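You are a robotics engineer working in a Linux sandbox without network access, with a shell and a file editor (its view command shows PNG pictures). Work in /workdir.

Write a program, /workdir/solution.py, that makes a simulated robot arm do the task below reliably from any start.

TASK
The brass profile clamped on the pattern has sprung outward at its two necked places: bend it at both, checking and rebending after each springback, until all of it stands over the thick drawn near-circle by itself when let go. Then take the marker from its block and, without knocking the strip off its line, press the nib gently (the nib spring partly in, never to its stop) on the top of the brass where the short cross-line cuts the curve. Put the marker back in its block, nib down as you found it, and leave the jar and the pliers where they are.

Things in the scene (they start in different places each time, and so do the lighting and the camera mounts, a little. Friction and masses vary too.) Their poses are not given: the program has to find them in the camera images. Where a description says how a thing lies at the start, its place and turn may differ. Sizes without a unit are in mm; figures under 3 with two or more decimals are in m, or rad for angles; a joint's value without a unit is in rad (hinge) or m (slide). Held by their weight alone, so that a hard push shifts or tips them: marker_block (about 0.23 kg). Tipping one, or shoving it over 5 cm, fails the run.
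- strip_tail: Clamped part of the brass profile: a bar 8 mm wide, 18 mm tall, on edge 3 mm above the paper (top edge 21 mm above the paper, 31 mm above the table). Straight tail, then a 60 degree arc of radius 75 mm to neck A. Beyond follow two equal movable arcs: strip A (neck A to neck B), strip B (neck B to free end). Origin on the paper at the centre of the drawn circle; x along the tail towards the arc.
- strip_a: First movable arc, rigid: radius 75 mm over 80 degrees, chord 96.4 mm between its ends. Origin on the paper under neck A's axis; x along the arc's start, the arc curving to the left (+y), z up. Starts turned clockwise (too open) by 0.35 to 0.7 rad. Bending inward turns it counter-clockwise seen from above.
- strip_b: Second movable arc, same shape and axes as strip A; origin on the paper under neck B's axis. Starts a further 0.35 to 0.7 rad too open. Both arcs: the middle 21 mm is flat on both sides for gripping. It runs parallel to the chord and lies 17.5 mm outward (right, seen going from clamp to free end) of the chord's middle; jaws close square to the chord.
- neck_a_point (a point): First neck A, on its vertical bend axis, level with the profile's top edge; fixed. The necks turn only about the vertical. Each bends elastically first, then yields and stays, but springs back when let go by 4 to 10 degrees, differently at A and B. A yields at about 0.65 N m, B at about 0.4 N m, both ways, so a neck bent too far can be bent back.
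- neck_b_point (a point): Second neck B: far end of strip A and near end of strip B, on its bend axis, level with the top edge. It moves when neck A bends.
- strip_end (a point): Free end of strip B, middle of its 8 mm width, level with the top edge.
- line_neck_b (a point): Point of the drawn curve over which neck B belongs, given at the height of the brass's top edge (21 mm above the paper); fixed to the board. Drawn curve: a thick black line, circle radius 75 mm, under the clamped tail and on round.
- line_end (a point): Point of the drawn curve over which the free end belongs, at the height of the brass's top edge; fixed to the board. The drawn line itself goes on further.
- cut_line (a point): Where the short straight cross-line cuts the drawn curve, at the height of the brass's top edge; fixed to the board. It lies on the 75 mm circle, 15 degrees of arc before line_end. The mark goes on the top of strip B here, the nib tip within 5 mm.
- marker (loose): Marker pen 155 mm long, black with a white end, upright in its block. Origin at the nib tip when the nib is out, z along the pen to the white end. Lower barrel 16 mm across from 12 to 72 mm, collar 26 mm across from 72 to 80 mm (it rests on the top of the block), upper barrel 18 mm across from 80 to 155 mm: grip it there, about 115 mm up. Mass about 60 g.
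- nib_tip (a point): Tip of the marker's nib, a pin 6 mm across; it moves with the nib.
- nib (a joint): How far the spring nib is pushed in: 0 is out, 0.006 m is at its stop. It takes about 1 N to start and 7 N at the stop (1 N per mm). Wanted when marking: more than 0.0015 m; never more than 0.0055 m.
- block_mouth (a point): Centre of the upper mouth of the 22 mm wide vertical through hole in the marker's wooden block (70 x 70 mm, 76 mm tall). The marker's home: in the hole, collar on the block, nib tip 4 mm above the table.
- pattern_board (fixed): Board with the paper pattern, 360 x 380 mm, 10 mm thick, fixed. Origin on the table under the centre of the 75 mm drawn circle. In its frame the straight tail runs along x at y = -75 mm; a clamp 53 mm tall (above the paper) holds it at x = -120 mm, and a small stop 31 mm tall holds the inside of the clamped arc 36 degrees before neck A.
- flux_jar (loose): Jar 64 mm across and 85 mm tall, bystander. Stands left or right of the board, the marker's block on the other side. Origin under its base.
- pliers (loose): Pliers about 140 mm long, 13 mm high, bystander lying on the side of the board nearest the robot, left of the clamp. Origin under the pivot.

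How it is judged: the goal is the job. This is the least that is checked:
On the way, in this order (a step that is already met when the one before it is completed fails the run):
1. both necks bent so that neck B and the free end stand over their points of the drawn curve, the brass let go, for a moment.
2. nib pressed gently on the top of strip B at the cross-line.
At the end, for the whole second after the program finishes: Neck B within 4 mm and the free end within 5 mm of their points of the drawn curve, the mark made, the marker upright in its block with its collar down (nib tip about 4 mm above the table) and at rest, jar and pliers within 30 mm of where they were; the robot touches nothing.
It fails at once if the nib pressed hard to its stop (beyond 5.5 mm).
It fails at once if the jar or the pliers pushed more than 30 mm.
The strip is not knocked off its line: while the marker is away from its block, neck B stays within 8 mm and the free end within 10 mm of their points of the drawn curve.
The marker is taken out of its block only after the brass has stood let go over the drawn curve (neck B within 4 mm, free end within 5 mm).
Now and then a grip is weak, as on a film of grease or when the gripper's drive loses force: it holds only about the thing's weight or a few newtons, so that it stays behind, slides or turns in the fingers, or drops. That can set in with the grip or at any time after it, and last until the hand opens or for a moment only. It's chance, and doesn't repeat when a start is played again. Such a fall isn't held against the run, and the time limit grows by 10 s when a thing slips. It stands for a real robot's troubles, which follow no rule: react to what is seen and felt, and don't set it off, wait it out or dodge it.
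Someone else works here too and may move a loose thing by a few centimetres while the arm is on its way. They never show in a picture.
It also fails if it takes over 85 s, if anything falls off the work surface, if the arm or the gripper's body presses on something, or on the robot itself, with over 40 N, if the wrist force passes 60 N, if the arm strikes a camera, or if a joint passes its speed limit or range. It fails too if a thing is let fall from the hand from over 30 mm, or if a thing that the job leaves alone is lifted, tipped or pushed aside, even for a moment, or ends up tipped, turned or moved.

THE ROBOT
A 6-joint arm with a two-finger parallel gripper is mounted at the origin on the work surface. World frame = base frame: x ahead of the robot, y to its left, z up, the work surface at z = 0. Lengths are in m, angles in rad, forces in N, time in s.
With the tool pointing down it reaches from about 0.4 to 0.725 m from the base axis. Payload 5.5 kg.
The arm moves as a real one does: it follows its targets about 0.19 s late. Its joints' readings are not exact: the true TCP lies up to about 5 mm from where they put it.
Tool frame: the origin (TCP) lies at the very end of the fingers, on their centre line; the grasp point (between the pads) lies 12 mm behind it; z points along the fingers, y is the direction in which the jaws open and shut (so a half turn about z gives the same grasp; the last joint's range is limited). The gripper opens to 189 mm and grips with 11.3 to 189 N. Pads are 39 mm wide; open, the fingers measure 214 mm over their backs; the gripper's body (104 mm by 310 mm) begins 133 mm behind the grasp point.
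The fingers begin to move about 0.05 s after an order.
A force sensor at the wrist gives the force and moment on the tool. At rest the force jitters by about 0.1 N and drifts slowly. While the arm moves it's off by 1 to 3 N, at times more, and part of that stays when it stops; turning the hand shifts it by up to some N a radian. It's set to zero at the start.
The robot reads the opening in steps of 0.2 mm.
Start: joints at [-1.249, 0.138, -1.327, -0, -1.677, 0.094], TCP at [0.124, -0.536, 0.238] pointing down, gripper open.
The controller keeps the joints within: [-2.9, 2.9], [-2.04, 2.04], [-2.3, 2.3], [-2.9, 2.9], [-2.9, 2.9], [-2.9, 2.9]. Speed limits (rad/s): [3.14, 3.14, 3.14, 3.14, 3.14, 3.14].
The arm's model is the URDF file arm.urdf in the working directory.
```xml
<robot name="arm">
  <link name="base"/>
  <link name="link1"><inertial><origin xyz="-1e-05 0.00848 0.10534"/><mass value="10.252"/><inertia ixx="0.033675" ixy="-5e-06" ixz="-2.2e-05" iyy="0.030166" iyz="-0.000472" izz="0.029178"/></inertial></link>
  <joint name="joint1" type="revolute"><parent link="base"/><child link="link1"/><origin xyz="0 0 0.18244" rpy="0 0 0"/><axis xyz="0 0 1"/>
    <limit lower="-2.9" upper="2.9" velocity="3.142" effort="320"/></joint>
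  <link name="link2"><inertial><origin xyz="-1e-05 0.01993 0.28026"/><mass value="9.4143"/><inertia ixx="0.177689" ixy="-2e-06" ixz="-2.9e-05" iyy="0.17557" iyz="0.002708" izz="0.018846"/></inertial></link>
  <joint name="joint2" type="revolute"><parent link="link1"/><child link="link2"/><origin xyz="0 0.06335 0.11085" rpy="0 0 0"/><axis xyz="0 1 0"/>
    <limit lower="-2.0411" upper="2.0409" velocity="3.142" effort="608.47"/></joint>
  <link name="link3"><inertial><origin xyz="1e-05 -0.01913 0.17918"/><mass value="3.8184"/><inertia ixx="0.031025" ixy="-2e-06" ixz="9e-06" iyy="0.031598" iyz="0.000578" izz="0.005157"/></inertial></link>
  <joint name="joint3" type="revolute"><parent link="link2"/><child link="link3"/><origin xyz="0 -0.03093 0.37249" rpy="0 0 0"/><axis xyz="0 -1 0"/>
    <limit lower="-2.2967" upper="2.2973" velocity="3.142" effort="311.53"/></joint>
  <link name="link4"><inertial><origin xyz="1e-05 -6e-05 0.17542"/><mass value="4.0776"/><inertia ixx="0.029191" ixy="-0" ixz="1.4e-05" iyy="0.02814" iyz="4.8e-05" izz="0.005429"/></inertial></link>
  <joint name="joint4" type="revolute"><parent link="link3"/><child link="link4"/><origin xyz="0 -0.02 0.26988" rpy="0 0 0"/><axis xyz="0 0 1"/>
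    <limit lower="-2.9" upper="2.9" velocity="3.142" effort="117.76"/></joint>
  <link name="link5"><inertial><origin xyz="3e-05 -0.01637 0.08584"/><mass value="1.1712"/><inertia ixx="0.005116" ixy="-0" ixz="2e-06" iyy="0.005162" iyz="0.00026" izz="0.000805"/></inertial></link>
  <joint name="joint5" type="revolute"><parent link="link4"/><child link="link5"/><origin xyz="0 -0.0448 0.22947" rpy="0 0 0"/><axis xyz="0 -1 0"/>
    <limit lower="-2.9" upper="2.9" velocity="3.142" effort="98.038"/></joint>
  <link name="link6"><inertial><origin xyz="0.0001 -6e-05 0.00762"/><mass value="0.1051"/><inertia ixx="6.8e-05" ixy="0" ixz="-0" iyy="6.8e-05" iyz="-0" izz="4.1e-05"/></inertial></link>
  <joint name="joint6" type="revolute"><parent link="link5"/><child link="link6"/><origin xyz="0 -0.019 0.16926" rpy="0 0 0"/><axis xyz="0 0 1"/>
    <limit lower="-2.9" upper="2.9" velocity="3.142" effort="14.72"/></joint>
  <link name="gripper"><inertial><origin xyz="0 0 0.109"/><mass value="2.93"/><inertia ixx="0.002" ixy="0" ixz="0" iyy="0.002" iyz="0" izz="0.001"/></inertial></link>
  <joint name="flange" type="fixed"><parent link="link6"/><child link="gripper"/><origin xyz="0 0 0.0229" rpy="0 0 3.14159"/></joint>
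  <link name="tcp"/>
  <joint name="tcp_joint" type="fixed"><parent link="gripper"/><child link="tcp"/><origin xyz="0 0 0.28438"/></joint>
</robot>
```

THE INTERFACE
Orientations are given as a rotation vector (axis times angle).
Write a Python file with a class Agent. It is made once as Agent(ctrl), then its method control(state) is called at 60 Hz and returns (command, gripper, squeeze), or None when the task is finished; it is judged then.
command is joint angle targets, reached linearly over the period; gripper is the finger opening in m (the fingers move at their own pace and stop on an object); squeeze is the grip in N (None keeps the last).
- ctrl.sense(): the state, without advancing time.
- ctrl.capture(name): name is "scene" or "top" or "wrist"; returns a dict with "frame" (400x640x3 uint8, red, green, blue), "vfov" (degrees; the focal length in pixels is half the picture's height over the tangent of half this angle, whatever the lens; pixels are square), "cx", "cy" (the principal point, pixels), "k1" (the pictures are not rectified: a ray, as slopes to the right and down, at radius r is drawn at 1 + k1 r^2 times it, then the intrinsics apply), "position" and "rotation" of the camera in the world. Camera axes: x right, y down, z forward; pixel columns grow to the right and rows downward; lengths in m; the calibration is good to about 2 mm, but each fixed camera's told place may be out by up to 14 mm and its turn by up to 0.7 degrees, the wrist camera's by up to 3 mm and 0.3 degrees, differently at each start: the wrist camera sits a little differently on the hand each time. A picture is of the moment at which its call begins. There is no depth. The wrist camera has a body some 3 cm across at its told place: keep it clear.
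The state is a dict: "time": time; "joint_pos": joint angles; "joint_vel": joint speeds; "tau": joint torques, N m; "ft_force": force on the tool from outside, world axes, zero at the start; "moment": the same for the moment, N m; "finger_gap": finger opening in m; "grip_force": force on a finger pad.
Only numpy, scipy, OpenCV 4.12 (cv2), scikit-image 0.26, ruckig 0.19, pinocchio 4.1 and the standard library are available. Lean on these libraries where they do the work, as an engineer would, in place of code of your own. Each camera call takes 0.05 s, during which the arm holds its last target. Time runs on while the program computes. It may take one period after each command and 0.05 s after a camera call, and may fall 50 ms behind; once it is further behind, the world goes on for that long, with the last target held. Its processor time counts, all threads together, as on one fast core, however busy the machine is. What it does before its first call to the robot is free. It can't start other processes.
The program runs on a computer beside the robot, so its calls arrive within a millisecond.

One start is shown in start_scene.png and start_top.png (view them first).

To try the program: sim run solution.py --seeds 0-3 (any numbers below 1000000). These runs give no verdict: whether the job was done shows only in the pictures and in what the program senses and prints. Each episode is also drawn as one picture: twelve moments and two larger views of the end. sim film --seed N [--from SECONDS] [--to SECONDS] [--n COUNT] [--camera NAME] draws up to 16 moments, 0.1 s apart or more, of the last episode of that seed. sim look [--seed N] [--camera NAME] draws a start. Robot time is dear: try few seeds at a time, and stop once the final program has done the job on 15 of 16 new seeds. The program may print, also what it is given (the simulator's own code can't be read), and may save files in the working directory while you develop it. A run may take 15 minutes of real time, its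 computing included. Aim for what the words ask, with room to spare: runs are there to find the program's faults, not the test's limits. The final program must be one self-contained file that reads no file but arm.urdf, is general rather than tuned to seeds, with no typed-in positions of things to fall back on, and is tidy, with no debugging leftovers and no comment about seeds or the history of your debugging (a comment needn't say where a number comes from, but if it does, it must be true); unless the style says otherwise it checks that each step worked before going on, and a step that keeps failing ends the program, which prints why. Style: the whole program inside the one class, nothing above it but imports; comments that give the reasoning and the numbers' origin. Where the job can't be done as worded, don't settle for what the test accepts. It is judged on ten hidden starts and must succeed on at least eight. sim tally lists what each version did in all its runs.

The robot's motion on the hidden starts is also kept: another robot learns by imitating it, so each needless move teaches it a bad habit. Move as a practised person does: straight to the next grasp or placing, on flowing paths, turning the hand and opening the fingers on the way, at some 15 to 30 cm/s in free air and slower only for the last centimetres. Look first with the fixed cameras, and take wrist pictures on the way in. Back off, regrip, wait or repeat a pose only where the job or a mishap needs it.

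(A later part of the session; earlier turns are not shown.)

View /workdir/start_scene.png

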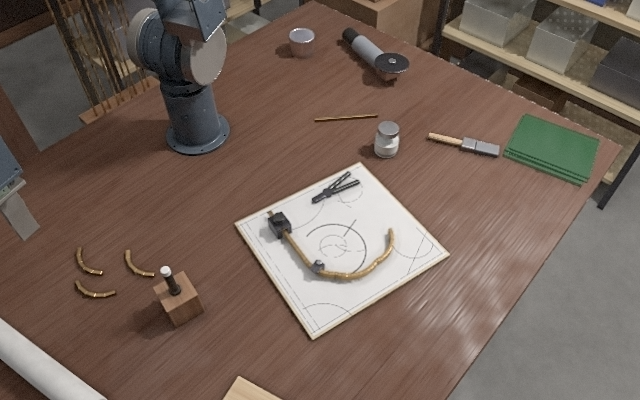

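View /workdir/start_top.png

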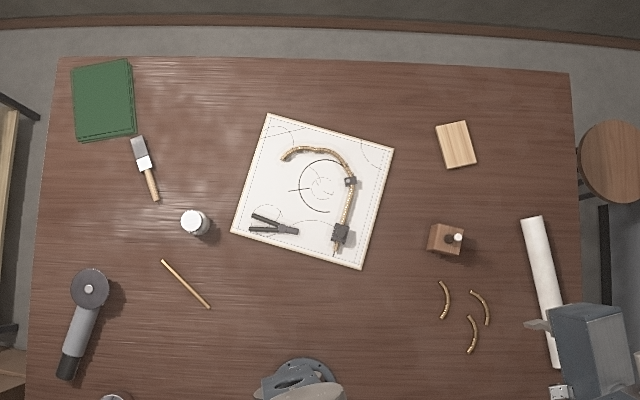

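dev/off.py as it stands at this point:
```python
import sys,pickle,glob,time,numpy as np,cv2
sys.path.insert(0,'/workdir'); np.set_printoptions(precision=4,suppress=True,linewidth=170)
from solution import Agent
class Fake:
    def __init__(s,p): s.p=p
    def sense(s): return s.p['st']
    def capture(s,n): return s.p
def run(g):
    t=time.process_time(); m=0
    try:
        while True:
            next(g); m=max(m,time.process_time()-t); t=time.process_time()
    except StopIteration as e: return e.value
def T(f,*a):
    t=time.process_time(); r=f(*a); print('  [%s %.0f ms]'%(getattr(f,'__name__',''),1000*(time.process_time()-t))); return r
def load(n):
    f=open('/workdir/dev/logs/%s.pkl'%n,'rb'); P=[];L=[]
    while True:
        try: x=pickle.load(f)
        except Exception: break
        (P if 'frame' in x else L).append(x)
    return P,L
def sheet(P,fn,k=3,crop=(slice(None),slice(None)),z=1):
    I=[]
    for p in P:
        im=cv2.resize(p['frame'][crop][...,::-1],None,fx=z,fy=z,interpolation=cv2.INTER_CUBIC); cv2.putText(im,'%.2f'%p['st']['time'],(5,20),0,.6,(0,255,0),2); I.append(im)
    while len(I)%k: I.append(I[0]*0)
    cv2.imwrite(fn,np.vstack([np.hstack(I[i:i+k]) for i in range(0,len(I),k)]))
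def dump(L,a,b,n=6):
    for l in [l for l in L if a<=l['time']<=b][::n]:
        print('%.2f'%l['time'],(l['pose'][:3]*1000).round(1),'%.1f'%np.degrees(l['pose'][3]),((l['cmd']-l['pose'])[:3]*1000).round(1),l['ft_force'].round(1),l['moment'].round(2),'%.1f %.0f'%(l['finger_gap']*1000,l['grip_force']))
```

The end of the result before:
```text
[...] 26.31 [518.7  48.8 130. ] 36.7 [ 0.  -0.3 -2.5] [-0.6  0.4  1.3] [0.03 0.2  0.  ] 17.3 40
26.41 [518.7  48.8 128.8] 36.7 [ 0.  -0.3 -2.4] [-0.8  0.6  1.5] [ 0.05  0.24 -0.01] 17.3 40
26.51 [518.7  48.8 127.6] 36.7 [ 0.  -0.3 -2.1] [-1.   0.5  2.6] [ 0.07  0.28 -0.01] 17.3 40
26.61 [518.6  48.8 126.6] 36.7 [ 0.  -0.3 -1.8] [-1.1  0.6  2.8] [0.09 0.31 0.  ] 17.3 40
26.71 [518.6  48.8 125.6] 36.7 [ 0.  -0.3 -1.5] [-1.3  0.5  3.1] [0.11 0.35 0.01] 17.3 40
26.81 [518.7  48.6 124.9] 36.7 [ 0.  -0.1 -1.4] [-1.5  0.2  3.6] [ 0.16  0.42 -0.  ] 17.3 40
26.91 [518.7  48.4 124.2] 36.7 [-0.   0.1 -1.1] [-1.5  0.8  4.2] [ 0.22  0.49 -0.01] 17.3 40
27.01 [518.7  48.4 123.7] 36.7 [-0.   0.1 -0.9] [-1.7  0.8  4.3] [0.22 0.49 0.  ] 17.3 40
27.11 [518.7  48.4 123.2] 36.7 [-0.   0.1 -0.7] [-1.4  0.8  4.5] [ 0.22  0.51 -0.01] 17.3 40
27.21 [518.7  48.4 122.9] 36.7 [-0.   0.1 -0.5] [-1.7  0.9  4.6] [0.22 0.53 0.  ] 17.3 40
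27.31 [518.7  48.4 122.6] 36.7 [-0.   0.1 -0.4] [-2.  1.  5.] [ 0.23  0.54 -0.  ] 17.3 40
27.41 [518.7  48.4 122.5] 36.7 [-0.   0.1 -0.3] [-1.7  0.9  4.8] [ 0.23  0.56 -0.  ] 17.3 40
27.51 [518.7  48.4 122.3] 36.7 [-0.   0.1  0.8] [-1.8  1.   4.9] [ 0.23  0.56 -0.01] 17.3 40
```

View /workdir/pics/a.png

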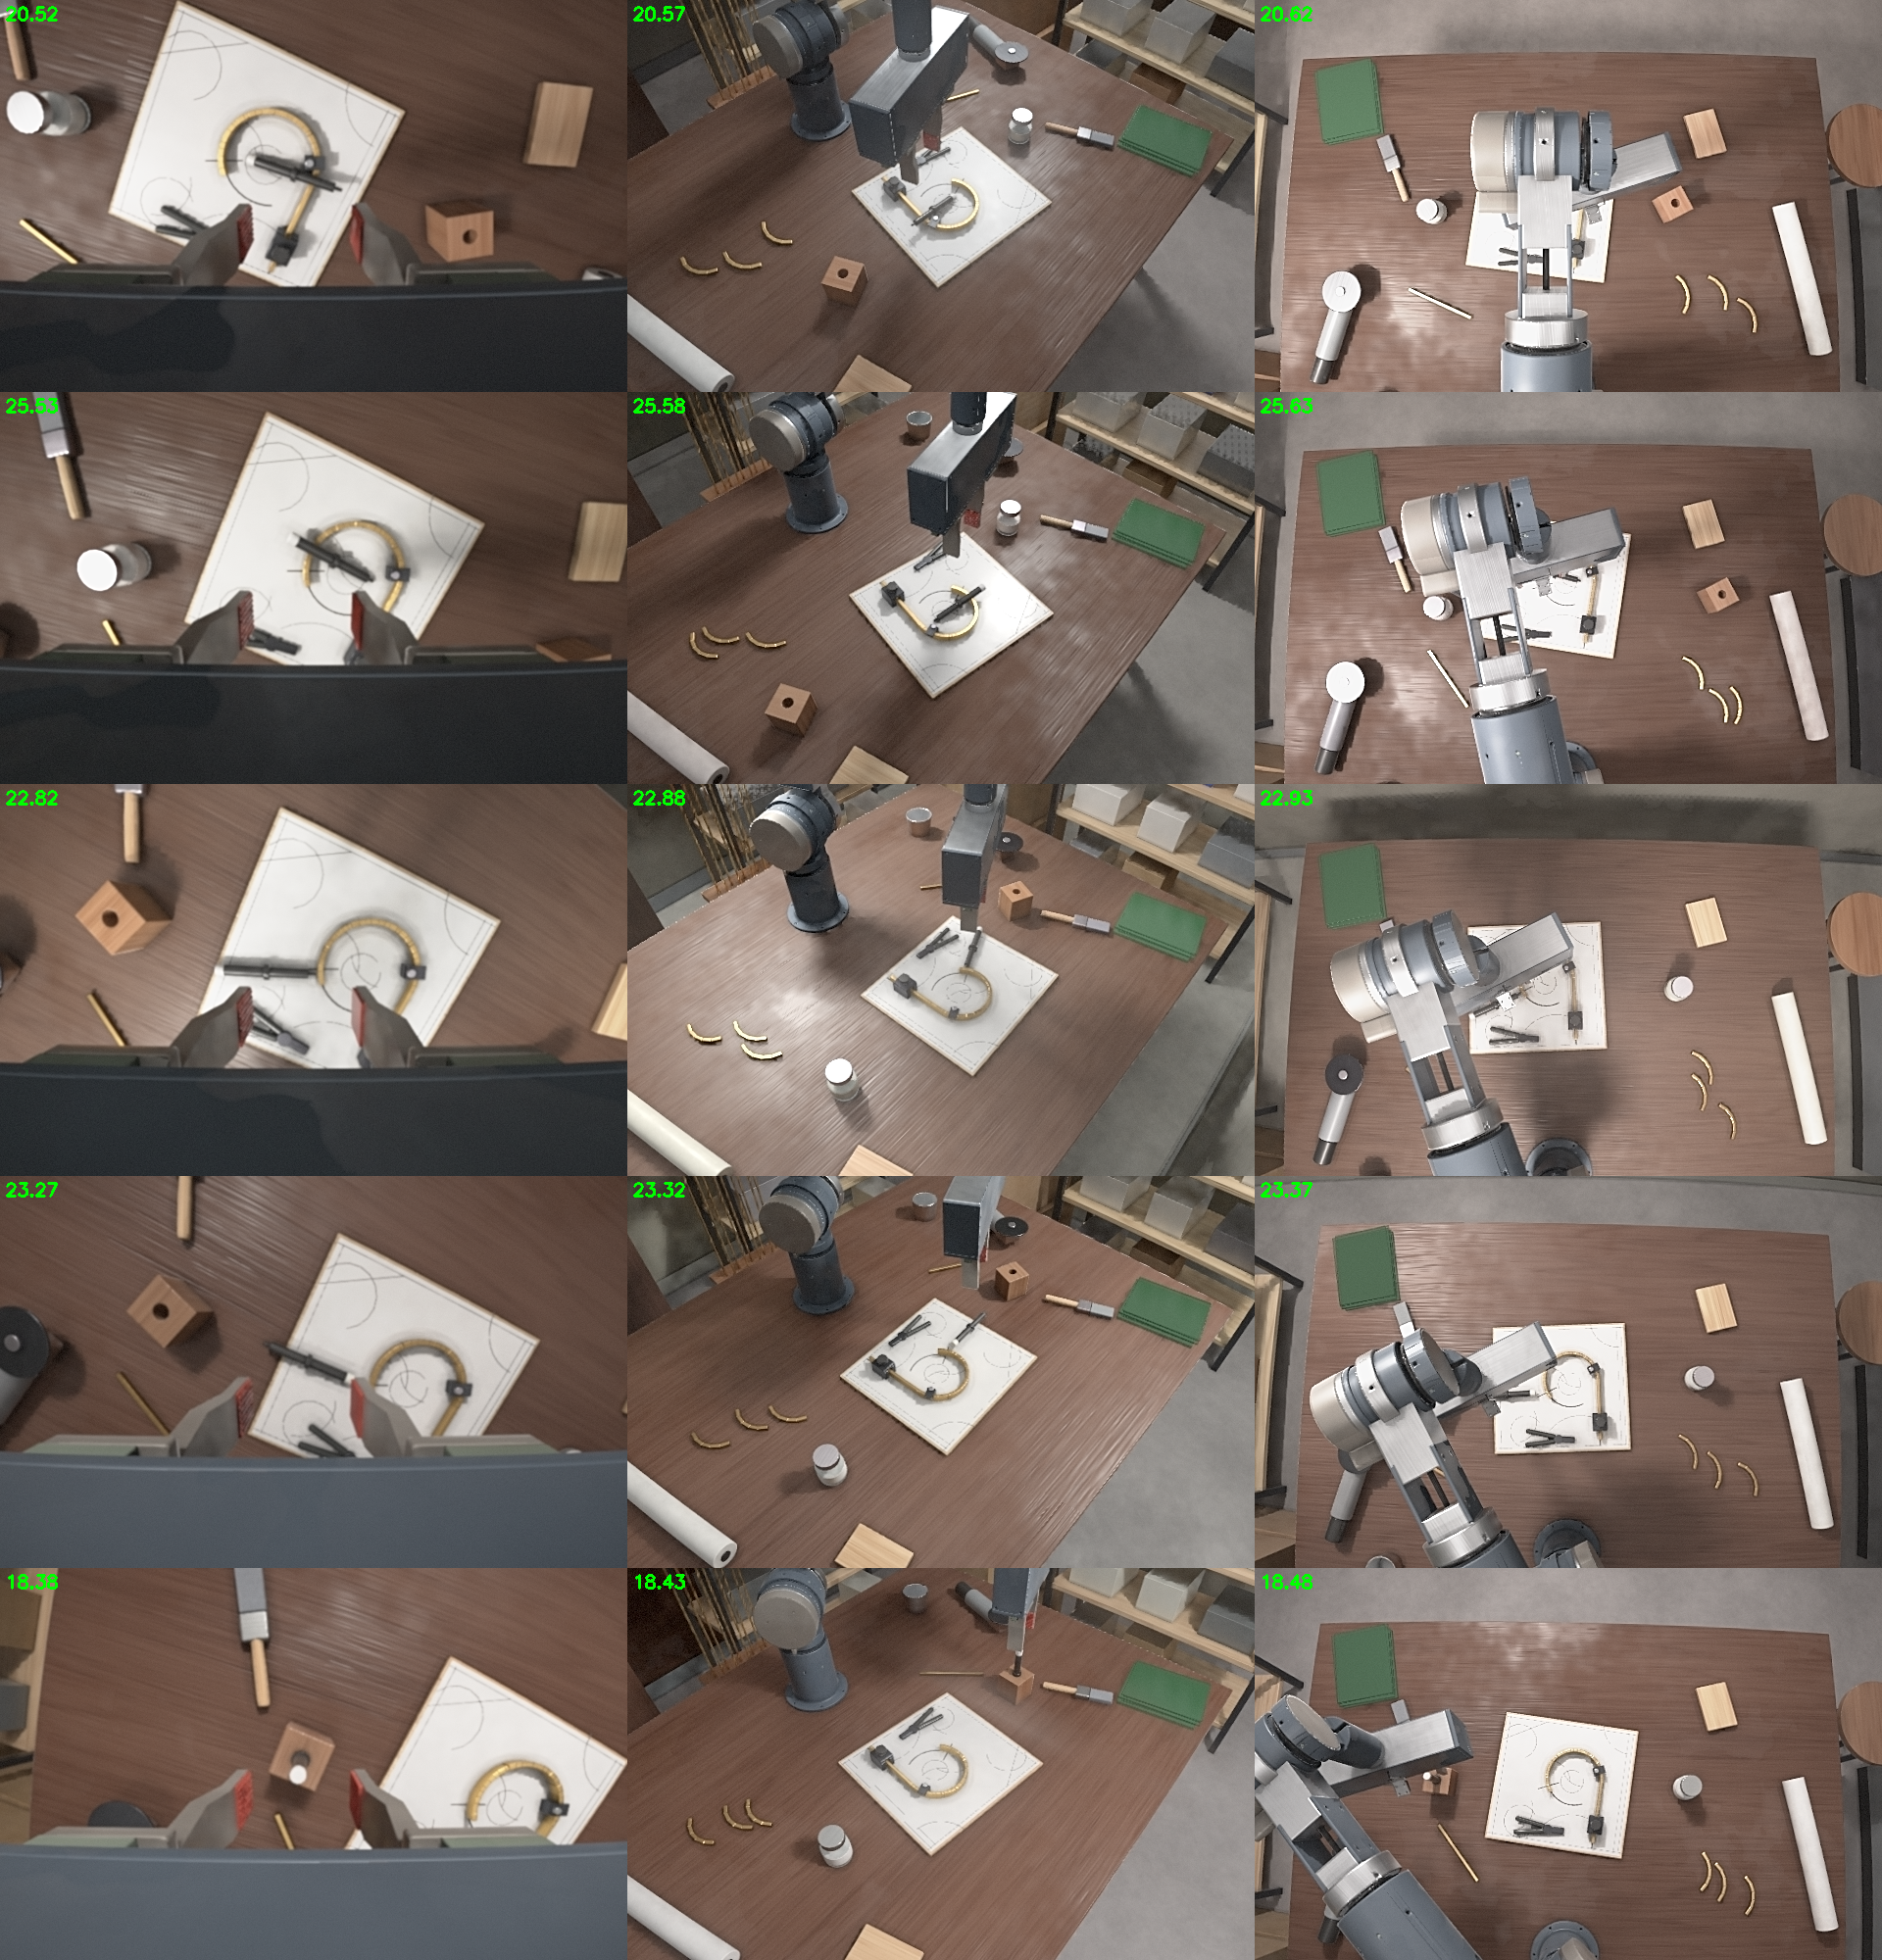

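```bash
cd /workdir; cp solution.py dev/v2.py; python - <<'E'
import sys; sys.path.insert(0,'dev')
from off import *
I=[]
for n,(u,v) in zip(('1406','9040','2377','4547'),((298,175),(340,168),(275,188),(315,192))):
    P,L=load(n); W=[p for p in P if p['name']=='wrist'][-3:]
    I.append(np.hstack([cv2.resize(p['frame'][v-35:v+35,u-65:u+65,::-1],None,fx=6,fy=6,interpolation=cv2.INTER_CUBIC) for p in (W[0],W[2])]))
cv2.imwrite('pics/a.png',np.vstack(I))
for n in ('7305','8410','3590'):
    P,L=load(n); t=[l['time'] for l in L if l['grip_force']>30][-1]
    print(n,np.abs([l['ft_force'] for l in L if t-1.1<l['time']<t]).max(0))
E
sim tally | tail -30
```

View /workdir/pics/a.png

```bash
cd /workdir; cat solution.py
```

```text
7305 [1.4164 1.1894 3.5345]
8410 [1.582  0.9035 3.1261]
3590 [1.3864 1.5764 2.8136]
version 1, dev/p0.py: 1 runs, on seeds 0; peak wrist force 0 N, highest fall 0 mm, largest shift of a thing to be left alone 0 mm
version 2, dev/p1.py: 3 runs, on seeds 0-2; peak wrist force 6 N, highest fall 0 mm, largest shift of a thing to be left alone 0 mm
version 3, dev/logged.py: 1 runs, on seeds 0; peak wrist force 18 N, highest fall 0 mm, largest shift of a thing to be left alone 0 mm
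version 4, dev/logged.py: 6 runs, on seeds 3-8; peak wrist force 22 N, highest fall 1 mm, largest shift of a thing to be left alone 0 mm
version 5, dev/logged.py: 2 runs, on seeds 4-5; peak wrist force 26 N, highest fall 0 mm, largest shift of a thing to be left alone 0 mm
version 6, dev/logged.py: 1 runs, on seeds 9; peak wrist force 22 N, highest fall 1 mm, largest shift of a thing to be left alone 0 mm
version 7, dev/logged.py: 5 runs, on seeds 0,3,5-6,9; peak wrist force 30 N, highest fall 74 mm, largest shift of a thing to be left alone 0 mm
version 8, dev/logged.py: 2 runs, on seeds 3,7; peak wrist force 28 N, highest fall 71 mm, largest shift of a thing to be left alone 0 mm
The program as it stands hasn't run.
```

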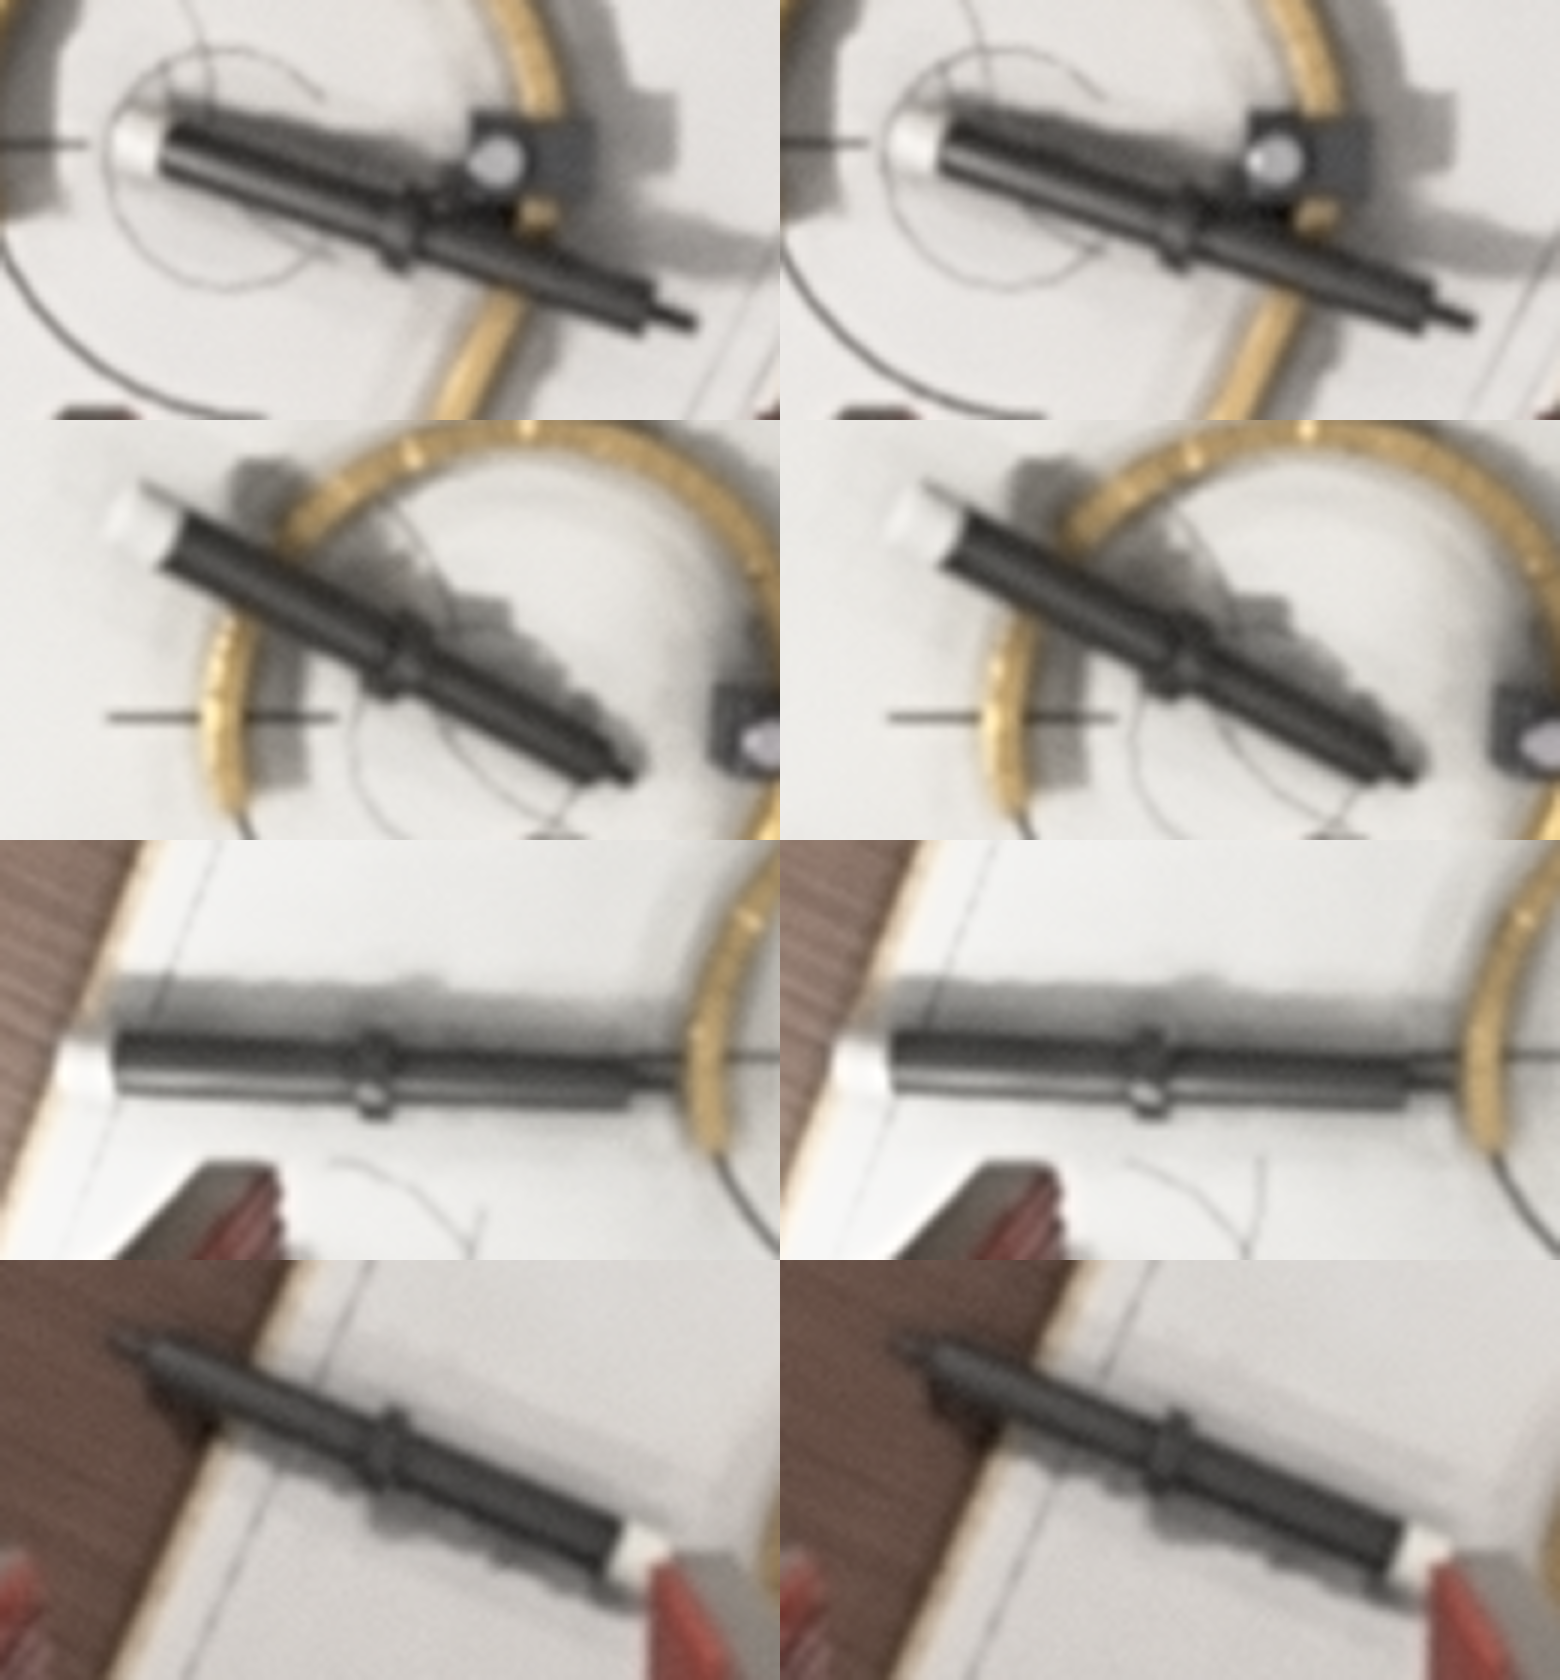

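```text
import itertools
from types import SimpleNamespace

import cv2
import numpy as np
import pinocchio as pin
import ruckig
from scipy.spatial.transform import Rotation


class Agent:
    RADIUS, JAW_RADIUS = 0.075, 0.0744
    NECK_A, NECK_B, GRIP, CUT, END = np.radians([-30, 50, 90, 115, 130])
    PAPER, BRASS_TOP, BRASS_MID = 0.010, 0.021, 0.017
    BOARD_SIZE, BOARD_MIDDLE = np.array([0.36, 0.38]), np.array([-0.02, 0.03])
    BORDER_X, BORDER_Y = (-0.1854, 0.1472), (-0.1481, -0.1351, 0.2028)
    BLOCK_TOP, PEN_LENGTH, PEN_HOME, PEN_GRIP, GRASP = 0.076, 0.155, 0.004, 0.115, 0.012
    RIMS = ((0.155, 0.0087, (110, 250), 12), (0.155, 0.009, (-60, 60), 8), (0.143, 0.0086, (-50, 50), 8),
            (0.072, 0.0106, (-50, 50), 8), (0.012, 0.0064, (-80, 80), 10))
    PRESS = 4.0
    PERIOD, LAG, CRUISE = 1 / 60, 0.19, 0.27

    class Failed(Exception):
        pass

    class Slipped(Exception):
        pass

    def __init__(self, ctrl):
        cv2.setNumThreads(1)
        self.ctrl = ctrl
        self.model = pin.buildModelFromUrdf("arm.urdf")
        self.data = self.model.createData()
        self.tcp = self.model.getFrameId("tcp")
        self.state = ctrl.sense()
        self.q = np.array(self.state["joint_pos"])
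        self.base = self.pose()
        self.legs = []
        self.gap, self.squeeze = self.state["finger_gap"], 50.0
        self.force, self.twist = np.zeros(3), 0.0
        self.mount = np.zeros(4)
        self.pen, self.pushed, self.marked = None, 0.0, False
        self.script = self.job()

    def control(self, state):
        self.state = state
        self.force += 0.4 * (state["ft_force"] - self.force)
        self.twist += 0.4 * (state["moment"][2] - self.twist)
        try:
            next(self.script)
        except StopIteration:
            return None
        except self.Failed as why:
            print(f"Stopped at {self.now:.1f} s: {why}")
            return None
        self.q = self.solve(self.target(self.now + self.PERIOD), self.q)
        return self.q, self.gap, self.squeeze

    # ---------------------------------------------------------------- job
    def job(self):
        yield from self.survey()
        yield from self.shape_strip()
        for _ in range(4):
            try:
                if not self.marked:
                    yield from self.take_pen()
                    yield from self.mark()
                yield from self.stow_pen()
            except self.Slipped as what:
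                print(f"{self.now:.1f} s: {what}")
                yield from self.recover_pen()
            if self.marked:
                yield from self.withdraw()
                return
        raise self.Failed("the marker keeps slipping")

    def survey(self):
        top = self.look("top")
        self.board = self.find_board(top)
        self.necks = self.search_necks(top, np.full(2, -0.525), 0.25)
        self.home = self.find_pen(top, self.board[:2], (0.3, 0.6), 0.003)
        if self.home is None:
            raise self.Failed("no marker")
        self.calibrate_mount()
        print('survey', self.board, self.necks, self.home, self.mount*1000)
        yield

    def reach_strip(self):
        self.gap = 0.06
        for _ in range(3):
            arrive = yield from self.travel(self.grip_pose(self.necks), 0.12)
            yield from self.until(arrive - 0.8)
            self.move(self.at_height(self.goal, 0.06))
            yield from self.until(arrive - 0.08)
            if (yield from self.see_brass(0.044, 0.25)) or (yield from self.see_brass(0.044, 0.4)):
                grip = self.grip_pose(self.necks)
                aligned = self.move(self.at_height(grip, 0.06), 0.15)
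                yield from self.until(max(aligned - 0.25, self.done - 0.4))
                if (yield from self.lower(grip, 0.1)):
                    return
        raise self.Failed("could not get the fingers round strip B")

    def shape_strip(self):
        yield from self.reach_strip()
        spring = np.radians([4.5, 4.5])
        for _ in range(8):
            share = np.abs(self.necks) * [1.5, 1.0]
            way = -np.sign(self.necks) * ((share > np.radians(0.9)) | (share == share.max()))
            furthest = yield from self.bend(np.where(way, way * spring, self.necks), way, np.maximum(spring, np.radians(6)))
            seen = yield from self.see_brass(0.004, 0.5)
            if seen and furthest is not None:
                back = way * (furthest - self.necks)
                print('pass', round(self.now,1), np.degrees(way*spring), np.degrees(furthest), np.degrees(self.necks), np.degrees(back), self.misfit())
                spring = np.where((back > np.radians(3)) & (back < np.radians(11.5)), back, spring)
            if seen and np.all(self.misfit() < [0.0016, 0.0022]):
                return
            grip = self.grip_pose(self.necks)
            if seen and np.linalg.norm((grip - self.goal)[:2]) < 0.02 and abs((grip - self.goal)[3]) < 0.2:
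                self.gap = 0.035
                yield from self.until(self.move(grip, 0.08) + 0.1)
            else:
                yield from self.reach_strip()
        raise self.Failed("the brass does not come to rest over the line")

    def bend(self, held, way, ease):
        force, twist = self.force.copy(), self.twist
        width = yield from self.close(70.0)
        start = furthest = self.necks
        seat = np.array([self.gripped_necks()[0][0] - start[0], 0])
        print('closed', width, self.force - force, np.degrees(seat))
        course = self.timing(np.linalg.norm((self.grip_pose(held) - self.grip_pose(start))[:2]), 0.09, 0.3)
        began, lead, give, self.legs = self.now, 0.0, np.zeros(3), []
        while True:
            necks, chord = self.gripped_necks()
            necks, load, couple = necks - seat, self.force - force, self.twist - twist
            if not 0.006 < width < 0.013 or abs(self.state["finger_gap"] - width) > 0.003 or np.linalg.norm(load) > 35:
                print(f"{self.now:.1f} s: the grip on the brass gave way")
                self.halt()
                self.necks, furthest = necks, None
                break
            furthest = np.where(way * necks > way * furthest, necks, furthest)
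            late = self.now - began - course.duration
            there = np.all(np.abs(necks - held) < np.radians(np.where(way, 0.25, 1.0))) and abs(couple) < 0.2
            if late > (0.2 if there else 1.3):
                print('   peak', round(late, 2), load, couple, np.degrees(necks), np.degrees(lead))
                self.necks = held - way * ease
                yield from self.until(self.move(self.grip_pose(self.necks + seat), 0.09) + 0.1)
                break
            aim, due = (start + (held - start) * self.share(course, self.now - began - delay) for delay in (0, self.LAG))
            lead = np.clip(lead + 2.5 * self.PERIOD * (due[0] - necks[0]), -0.06, 0.06)
            give += self.PERIOD * np.r_[0.011 * couple * chord, 1e-4 * load[2]]
            ahead = aim[0] + lead - necks[0]
            self.base = self.grip_pose(seat + [necks[0] + ahead, aim[1] - ahead]) + np.r_[give, 0, 0]
            yield
        self.gap = 0.056
        yield from self.until(self.now + 0.35)
        return furthest

    def gripped_necks(self):
        pose = self.pose()
        heading = pose[3] - self.board[3]
        a, b = self.polar(self.RADIUS, np.array([self.NECK_A, self.NECK_B]))
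        jaws = self.turn(pose[:2] - self.board[:2], -self.board[3])
        chord = jaws + self.turn(b - self.polar(self.JAW_RADIUS, self.GRIP), heading) - a
        first = np.arctan2(*chord[::-1]) - np.arctan2(*(b - a)[::-1])
        return np.array([first, heading - first]), self.turn(chord / np.linalg.norm(chord), self.board[3])

    def take_pen(self):
        yaw = self.board[3] + self.CUT - np.pi / 2
        height = self.table + self.PEN_HOME + self.PEN_GRIP - self.GRASP
        for _ in range(4):
            arrive = yield from self.travel(np.r_[self.home, 0, yaw, 0], self.table + 0.185, gap=0.09)
            if arrive - self.now > 0.7:
                yield from self.until(arrive - 0.65)
                if (yield from self.see_pen_in_block()):
                    self.move(np.r_[self.home, self.goal[2:]], 0.15)
            yield from self.until(self.done - 0.1)
            if not (yield from self.see_pen_in_block()):
                yield from self.search_for_block(self.see_pen_in_block)
                continue
            aligned = self.move(np.r_[self.home, self.goal[2:]], 0.15)
            yield from self.until(aligned - 0.3)
            down = self.move(self.at_height(self.goal, height), 0.15)
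            yield from self.until(down - 0.15)
            if not (yield from self.see_pen_in_block()):
                continue
            miss = np.abs(self.turn(self.home - self.goal[:2], -yaw))
            if miss[1] > 0.03:
                continue
            if np.any(miss > [0.003, 0.0015]):
                self.move(np.r_[self.home, self.goal[2:]], 0.15)
            yield from self.until(self.done + 0.15)
            self.base[2] += 0.0005
            width = yield from self.close(40.0)
            print('   close force', self.force)
            cam = self.look("wrist")
            self.pen = self.refine_pen(cam, self.standing_pen(cam), 0.012)
            print('pen gripped', width, self.pen * [1000, 1000, 1000, 57.3])
            self.pen[1], self.pushed = 0.0, 0.0
            if 0.015 < width < 0.02 and abs(self.pen[0]) < 0.008:
                self.home = self.nib(cam.hand)[:2]
                return
        raise self.Failed("could not grip the marker")

    def mark(self):
        self.base[:2] *= 1 + 0.0015 / np.linalg.norm(self.base[:2])
        up = self.move(self.at_height(self.goal, self.goal[2] + 0.1), 0.2)
        yield from self.carry(up - 0.35)
        yield from self.check_grip()
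        arrive = self.move(self.at_height(self.pen_pose(self.spot()), self.goal[2]))
        yield from self.carry(arrive - 0.3)
        cam = self.look("wrist")
        yield from self.check_grip(cam)
        self.move(self.pen_pose(self.spot() + [0, 0, 0.03]), 0.15)
        yield from self.carry(arrive + 0.05)
        cam = self.look("wrist")
        yield from self.check_grip(cam)
        if not (yield from self.see_brass(0.006, 0.05, cam)):
            raise self.Failed("the strip is not to be seen under the marker")
        above = self.pen_pose(self.spot() + [0, 0, 0.009])
        yield from self.carry(self.move(above, 0.1) - 0.1)
        yield from self.press(self.spot()[2])

    def press(self, surface):
        readings, zero, steady, touched = [], None, 0, None
        give_up = self.now + 5
        while steady < 12:
            height = self.nib(self.hand())[2] - surface
            if height > 0.004 or len(readings) < 10:
                readings.append(self.force[2])
                zero = np.median(readings[-10:])
            push = self.force[2] - zero
            self.pushed = max(0.0, -height - 0.005)
            self.base[2] -= self.PERIOD * np.clip(0.003 * (self.PRESS - push), -0.012, 0.012)
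            steady = steady + 1 if abs(push - self.PRESS) < 0.6 else 0
            if height < -0.012 or self.now > give_up:
                self.halt()
                raise self.Slipped("the nib's spring does not take up the press")
            yield from self.carry(self.now + 1e-3)
        self.marked = True
        print('pressed', self.now, zero, push, height, (self.nib(self.hand()) - self.spot()) * 1000)

    def stow_pen(self):
        for _ in range(4):
            clear = np.r_[self.home, self.table + self.BLOCK_TOP + 0.025]
            pose = self.pen_pose(clear)
            arrive = yield from self.travel(pose, pose[2], wait=self.carry)
            seen = False
            for moment in (arrive - 0.35, arrive + 0.1):
                if moment < self.now - 0.1:
                    continue
                yield from self.carry(max(moment, self.done - 0.4))
                cam = self.look("wrist")
                yield from self.see_held_pen(cam)
                seen = self.see_hole(cam)
                pose = self.pen_pose(np.r_[self.home, clear[2]])
                if np.linalg.norm(pose - self.goal) > 0.001:
                    self.move(pose, 0.15)
            if not seen:
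                yield from self.search_for_block(self.see_hole)
                continue
            yield from self.carry(self.done - 0.15)
            seated = yield from self.lower(self.pen_pose(np.r_[self.home, self.table + self.PEN_HOME]), 0.12)
            print('stow', seated, self.nib(self.hand()))
            if seated or self.nib(self.hand())[2] < self.table + 0.02:
                self.gap, self.pen = 0.07, None
                yield from self.until(self.now + 0.2)
                return
        raise self.Failed("the marker does not go into its hole")

    def search_for_block(self, see):
        raise self.Failed("block lost")
        yield

    def recover_pen(self):
        self.look('wrist'); self.look('scene'); self.look('top')
        if self.state["finger_gap"] > 0.012:
            yield from self.stow_pen()
        else:
            self.gap, self.pen = 0.09, None
            for k in range(3):
                yield from self.until(self.now + 0.7)
                self.look('wrist'); self.look('scene'); self.look('top')
            raise self.Failed('dropped')

    def withdraw(self):
        up = self.move(np.r_[self.goal[:2], self.table + 0.18, self.goal[3:]])
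        yield from self.until(up)
        if not (yield from self.see_pen_in_block()):
            raise self.Failed("the marker does not stand in its block")
        yield from self.until(up + self.LAG)
        print('done', self.now)

    def carry(self, time):
        while self.now < time:
            if self.state["finger_gap"] < 0.012:
                self.halt()
                raise self.Slipped("the marker has left the fingers")
            yield

    def check_grip(self, cam=None):
        if (yield from self.see_held_pen(cam or self.look("wrist"))):
            raise self.Slipped("the marker has moved in the fingers")

    def close(self, squeeze):
        self.gap, self.squeeze = 0.0, squeeze
        give_up = self.now + 1.2
        gaps = []
        while self.now < give_up and (len(gaps) < 9 or gaps[-5] - gaps[-1] > 0.0003):
            yield
            gaps.append(self.state["finger_gap"])
        return gaps[-1]

    # ------------------------------------------------------------- motion
    @property
    def now(self):
        return self.state["time"]

    @property
    def goal(self):
        return self.target(np.inf)

    @property
    def done(self):
        return max([self.now] + [leg.end for leg in self.legs])

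    @staticmethod
    def at_height(pose, z):
        return np.r_[pose[:2], z, pose[3:]]

    def hand(self, q=None):
        pin.framesForwardKinematics(self.model, self.data, np.asarray(self.state["joint_pos"] if q is None else q))
        return self.data.oMf[self.tcp].copy()
< truncated lines 334-449 >
...), yaw, self.pen[3]]

    def standing_pen(self, cam):
        return np.r_[cam.hand.actInv(np.r_[self.home, self.table + self.PEN_HOME]) + [0, 0, self.GRASP], 0]

    def misfit(self):
        places = np.array([self.NECK_B, self.END])
        return np.linalg.norm(self.arc(self.necks, places) - self.polar(self.RADIUS, places), axis=1)

    # ------------------------------------------------------------- vision
    def look(self, name):
        self.state = self.ctrl.sense()
        hand, gap = self.hand(), self.state["finger_gap"]
        shot = self.ctrl.capture(name)
        self.state = self.ctrl.sense()
        return self.camera(shot, hand if name == "wrist" else None, gap)

    def camera(self, shot, hand, gap):
        image = shot["frame"].astype(np.float32)
        cam = SimpleNamespace(
            image=image, hand=hand, gap=gap, k1=shot["k1"], centre=np.array([shot["cx"], shot["cy"]]),
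            focal=len(image) / 2 / np.tan(np.radians(shot["vfov"]) / 2), place=np.array(shot["position"]),
            axes=Rotation.from_rotvec(shot["rotation"]).as_matrix(), clear=np.ones(image.shape[:2], np.float32))
        if hand is not None:
            cam.place += hand.rotation @ self.mount[:3]
            cam.axes = pin.exp3(hand.rotation[:, 2] * self.mount[3]) @ cam.axes
            for side in (-1, 1):
                finger = [[x, side * (gap / 2 + y), z] for x in (-0.022, 0.022)
                          for y, z in ((-0.001, 0.002), (0.015, 0.002), (-0.001, -0.095), (0.025, -0.095))]
                outline = cv2.convexHull(self.project(cam, self.from_hand(cam, finger)).round().astype(np.int32))
                cv2.fillConvexPoly(cam.clear, outline, 0)
            cam.clear[264:] = 0
        return cam

    @staticmethod
    def from_hand(cam, points):
        return np.asarray(points) @ cam.hand.rotation.T + cam.hand.translation

    @staticmethod
    def project(cam, points):
        local = (points - cam.place) @ cam.axes
        slope = np.clip(local[..., :2] / np.maximum(local[..., 2:], 1e-3), -1.4, 1.4)
        return slope * (1 + cam.k1 * (slope ** 2).sum(-1, keepdims=True)) * cam.focal + cam.centre

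    @staticmethod
    def sample(image, pixels):
        return cv2.remap(image, np.ascontiguousarray(pixels, np.float32).reshape(len(pixels), -1, 2), None,
                         cv2.INTER_LINEAR).reshape(pixels.shape[:-1] + image.shape[2:])

    @staticmethod
    def grid(middle, reach, step):
        counts = np.round(np.broadcast_to(np.divide(reach, step), 2))
        return middle + step * np.stack(np.meshgrid(*(np.arange(-n, n + 1) for n in counts), indexing="ij"), -1)

    @staticmethod
    def peak(profiles, ticks):
        best, height = profiles.argmax(1), profiles.max(1)
        weight = np.maximum(profiles - height[:, None] / 2, 0) * (np.abs(np.arange(len(ticks)) - best[:, None]) < 5)
        return weight @ ticks / (weight.sum(1) + 1e-9), height * (best > 0) * (best < len(ticks) - 1)

    def fit(self, cam, model, guess, spread, feature, probe, windows):
        x = guess.copy()
        for window in windows:
            points, ahead = model(x)
            pixels = self.project(cam, points)
            along = self.project(cam, ahead) - pixels
            normal = along[:, ::-1] * [-1, 1] / (np.linalg.norm(along, axis=1, keepdims=True) + 1e-9)
            ticks = np.arange(-window, window + 0.1, 0.5)
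            rays = pixels[:, None] + ticks[:, None] * normal[:, None]
            offset, good = probe(self.sample(feature, rays), ticks)
            good &= self.sample(cam.clear, (pixels + offset[:, None] * normal)[:, None])[:, 0] > 0.99
            slopes = np.stack([((self.project(cam, model(x + d)[0]) - pixels) * normal).sum(1) * 100
                               for d in np.diag(spread / 100)], 1)
            step = np.zeros(len(x))
            for scale in (window, 1.5, 0.7, 0.5):
                weight = good / (1 + ((slopes @ step - offset) / scale) ** 2) ** 2
                step = np.linalg.solve(slopes.T * weight @ slopes + np.eye(len(x)),
                                       slopes.T * weight @ offset + (guess - x) / spread)
            x = x + step * spread
        return x, good & (np.abs(slopes @ step - offset) < 1.2)

    def calibrate_mount(self):
        cam = self.look("wrist")
        half = cam.gap / 2
        ring = np.array([[17.5, 0, -4], [-17.5, 0, -4], [-17.5, 0, -47.7], [-17.5, 2.6, -47.7], [17.5, 2.6, -47.7], [17.5, 2.6, -4]]) / 1000 + [0, half, 0]
        shares = np.linspace(0.2, 0.8, 8)[:, None]
        edges = [(ring[i] * [1, s, 1], (ring[i + 1] - ring[i]) * [1, s, 1], s) for s in (-1, 1) for i in (0, 1, 3, 4)]
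        points = np.vstack([a + shares * d for a, d, s in edges])
        ahead = np.vstack([a + (shares + 0.01 * s) * d for a, d, s in edges])
        eye = cam.hand.actInv(cam.place)

        def model(mount):
            return [self.from_hand(cam, eye + (p - eye - mount[:3]) @ pin.exp3(np.array([0, 0, mount[3]]))) for p in (points, ahead)]

        def falling_edge(profiles, ticks):
            offset, height = self.peak(profiles[:, :-2] - profiles[:, 2:], ticks[1:-1])
            return offset, height > 0.1
        red = cam.image @ np.float32([1, -2, 1]) / np.sqrt(cam.image.sum(2) + 30)
        cam.clear[:] = 1
        self.mount, good = self.fit(cam, model, np.zeros(4), np.array([0.002, 0.002, 0.001, 0.002]), red, falling_edge, (8, 5, 4))
        if good.mean() < 0.4:
            raise self.Failed("the finger pads were not found in the wrist picture")

    def find_board(self, cam):
        step = 0.008
        cells = self.grid(np.array([0.55, 0.0]), 0.45, step)
        white = self.sample(cam.image.min(2), self.project(cam, self.lift(cells, self.PAPER)))
        around = self.grid(0, 0.27, step)
        best = []
        for yaw in np.arange(-0.75, 0.76, 0.05):
            outside = (np.abs(self.turn(around, -yaw)) - self.BOARD_SIZE / 2).max(-1)
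            rim = np.float32(-outside / step * np.exp(-(outside / step) ** 2 / 2))
            _, score, _, (j, i) = cv2.minMaxLoc(cv2.matchTemplate(white, rim - rim.mean(), cv2.TM_CCORR))
            best.append((score, yaw, *cells[i + len(around) // 2, j + len(around) // 2]))
        _, yaw, *middle = max(best)
        return np.r_[middle - self.turn(self.BOARD_MIDDLE, yaw), self.PAPER, yaw, 0, 0]

    def search_necks(self, cam, guess, reach):
        yellow = cv2.GaussianBlur(cam.image[..., 1] - cam.image[..., 2], (0, 0), 1.5)
        trials = self.grid(guess, reach, 0.02).reshape(-1, 2)
        points = self.arc(trials.T[..., None], np.linspace(self.NECK_A + 0.1, self.END - 0.05, 30))
        score = self.sample(yellow * cam.clear, self.project(cam, self.on_board(points, self.BRASS_MID))).mean(1)
        return trials[score.argmax()]

    def pattern(self):
        ring = np.radians(np.linspace(-20, 198, 80))
        lines = [(self.polar(0.05, self.CUT), self.polar(0.1, self.CUT), 20)]
        lines += [((-0.16, y), (0.13, y), 30) for y in self.BORDER_Y]
        lines += [((x, -0.12), (x, 0.19), 30) for x in self.BORDER_X]
        points = [self.polar(self.RADIUS, ring)] + [np.linspace(a, b, n) for a, b, n in lines]
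        ahead = [self.polar(self.RADIUS, ring + 0.01)] + [np.linspace(a, b, n) + np.subtract(b, a) / 100 for a, b, n in lines]
        return np.vstack(points), np.vstack(ahead)

    def see_brass(self, board_reach, neck_reach, cam=None):
        cam = cam or self.look("wrist")
        grey, yellow = cam.image[..., 1], cam.image[..., 1] - cam.image[..., 2]
        paper = cv2.morphologyEx(grey, cv2.MORPH_CLOSE, np.ones((5, 5)))
        plain = cv2.dilate(yellow / (grey + 10), np.ones((5, 5))) < 0.15
        ink = (1 - grey / (paper + 1)) * plain
        points, ahead = self.pattern()
        board = self.board.copy()
        if board_reach:
            shifts = self.grid(0, board_reach, max(0.002, board_reach / 15)).reshape(-1, 1, 2)
            pixels = self.project(cam, self.on_board(points[::2], 0) + self.lift(shifts, 0))
            board[:2] += shifts[self.sample(cv2.GaussianBlur(ink, (0, 0), 1.5) * cam.clear, pixels).sum(1).argmax(), 0]
            yield

        def dark_line(profiles, ticks):
            offset, height = self.peak(profiles, ticks)
            return offset, height > 0.05
        board[4:] = 0
        board, good = self.fit(cam, lambda b: (self.on_board(points, 0, b), self.on_board(ahead, 0, b)), board,
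                               np.array([0.004, 0.004, 0.002, 0.03, 0.003, 0.003]), ink, dark_line, (5, 3, 3))
        n = good.sum()
        if good.sum() < 45:
            print('pattern not seen', n)
            return False
        self.board = board
        yield
        necks = self.search_necks(cam, self.necks, neck_reach)
        yield
        places = np.radians(np.r_[-24:46:2, 56:127:2])

        def band(profiles, ticks):
            slope = profiles[:, 2:] - profiles[:, :-2]
            (rise, up), (fall, down) = self.peak(slope, ticks[1:-1]), self.peak(-slope, ticks[1:-1])
            return (rise + fall) / 2, (np.minimum(up, down) > 2.5) & (fall - rise > 4)
        cam.clear = cv2.erode(cam.clear, np.ones((7, 7)))
        necks, good = self.fit(
            cam, lambda k: [self.on_board(self.arc(k, places + d), self.BRASS_MID) for d in (0, 0.01)],
            necks, np.full(2, 0.1), yellow, band, (12, 10))
        print('see', round(self.now, 2), (self.board[:3] * 1000).round(1), np.degrees(self.board[3:]).round(2), n, np.degrees(necks).round(2), good[:35].sum(), good[35:].sum())
        if min(good[places < self.NECK_B].sum(), good[places > self.NECK_B].sum()) < 12:
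            return False
        self.necks = necks
        return True

    def ring_mean(self, image, step, inner, outer):
        distance = np.linalg.norm(self.grid(0, outer, step), axis=-1)
        kernel = np.float32((distance >= inner) & (distance <= outer))
        return cv2.filter2D(image, -1, kernel / kernel.sum())

    def find_pen(self, cam, middle, reach, step):
        cells = self.grid(middle, reach, step)
        cap = self.sample(cam.image, self.project(cam, self.lift(cells, self.table + 0.155)))
        cap = np.log(np.maximum(1.7 * cap[..., 2] - 0.7 * cap[..., 0], 0) + 25)
        wood = self.sample(cam.image[..., 0] - cam.image[..., 2], self.project(cam, self.lift(cells, self.table + 0.078)))
        circle = np.abs(np.linalg.norm(self.grid(0, 0.018, step), axis=-1) - 0.016) < step / 2
        around = (cv2.dilate(cv2.blur(cap, (2, 2)), np.uint8(circle)) + self.ring_mean(cap, step, 0.013, 0.019)) / 2
        white = self.ring_mean(cap, step, 0, 0.007) - around
        collar = (self.ring_mean(wood, step, 0.019, 0.031) - self.ring_mean(wood, step, 0, 0.011)) / 40
        score = np.clip(white, 0, None) * np.clip(collar, 0, None)
        best = np.unravel_index(score.argmax(), score.shape)
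        print('findpen', round(self.now,2), np.round((score.max(), white[best], collar[best], np.max(score * (np.linalg.norm(cells - cells[best], axis=-1) > .03))), 2), cells[best])
        return cells[best] if score.max() > 0.08 else None

    def see_pen_in_block(self):
        cam = self.look("wrist")
        found = self.find_pen(cam, self.home, 0.08, 0.002)
        if found is None:
            return False
        self.home = found
        yield
        pen = self.standing_pen(cam)
        if np.linalg.norm(pen[:2]) < 0.04:
            self.home = cam.hand.act(self.pen_points(self.refine_pen(cam, pen, 0.004)))[:2]
            print('   refined', self.home)
        return True

    def score_pens(self, cam, pens, rims):
        heights, radii, angles = np.hstack([[np.full(n, h), np.full(n, r), np.radians(np.linspace(*arc, n))] for h, r, arc, n in rims])
        light = cv2.GaussianBlur((cam.image[:310] / 255) ** 2, (0, 0), 0.7)
        level = cv2.blur(light.sum(2), (9, 9))

        def at(image, heights, radii, angles):
            return self.sample(image, self.project(cam, self.from_hand(cam, self.pen_points(pens.T[..., None], heights, radii, angles))))
        change = at(light, heights, radii + 0.0008, angles) - at(light, heights, radii - 0.0008, angles)
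        edges = np.sqrt(np.abs(change).sum(-1) / (at(level, heights, radii, angles) + 0.02)).mean(1)
        fan = np.radians([-40, -20, 0, 20, 40])
        white, black = (np.log(at(light, *where).sum(-1) + 0.02).mean(1) for where in ((0.155, 0.003, 4 * fan), (0.076, 0.0088, fan)))
        return edges + 0.05 * (white - black)

    def refine_pen(self, cam, pen, reach):
        for span, step in ((reach, 0.001), (0.001, 0.0002)):
            shifts = self.grid(0, span, step).reshape(-1, 2)
            pens = pen + np.c_[shifts, 0 * shifts]
            pen = pens[self.score_pens(cam, pens, self.RIMS[:3]).argmax()]
        return pen

    def see_held_pen(self, cam):
        pen = self.pen
        for reach, step in (((0.044, 0.26), (0.002, 0.02)), ((0.003, 0.03), (0.0005, 0.005))):
            slips = self.grid(0, reach, np.array(step)).reshape(-1, 2)
            pens = pen + np.c_[0 * slips, slips]
            pens = pens[pens[:, 2] > self.pen[2] - self.pushed - 0.003]
            score = self.score_pens(cam, pens, self.RIMS) - 0.2 * np.abs(pens[:, 3] - self.pen[3])
            pen = pens[score.argmax()]
            yield
        slips = self.grid(0, (0.002, 0.02), np.array([0.0005, 0.005])).reshape(-1, 2)
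        unmoved = self.score_pens(cam, self.pen + np.c_[0 * slips, slips], self.RIMS).max()
        print('held', round(self.now, 2), (pen - self.pen) * [1000, 1000, 1000, 57.3], score.max().round(2), unmoved.round(2))
        if score.max() < unmoved + 0.03:
            return False
        self.pen = pen
        return True

    def see_hole(self, cam):
        height, step = self.table + self.BLOCK_TOP, 0.002
        cells = self.grid(self.home, 0.09, step)
        pixels = self.project(cam, self.lift(cells, height))
        red = np.log(cam.image[..., 0] + 15)
        top, wood = self.sample(red, pixels), self.sample(cam.image[..., 0] - cam.image[..., 2], pixels)
        dark = self.ring_mean(top, step, 0.012, 0.016) - self.ring_mean(top, step, 0, 0.01)
        score = np.clip(dark, 0, None) * np.clip(self.ring_mean(wood, step, 0.013, 0.03) / 50, 0, 1)
        best = np.unravel_index(score.argmax(), score.shape)
        around = np.linspace(2 * np.pi, 0, 40, endpoint=False)

        def edge(profiles, ticks):
            offset, height = self.peak(profiles[:, :-2] - profiles[:, 2:], ticks[1:-1])
            return offset, height > 0.08
        hole, good = self.fit(cam, lambda c: [self.lift(c + self.polar(0.011, around - d), height) for d in (0, 0.01)],
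                              cells[best], np.full(2, 0.005), red, edge, (4, 3))
        print('hole', round(self.now, 2), round(score.max(), 2), cells[best], hole, good.sum(), (hole - self.home) * 1000)
        if score.max() < 0.2 or good.sum() < 14:
            return False
        self.home = hole
        return True
```

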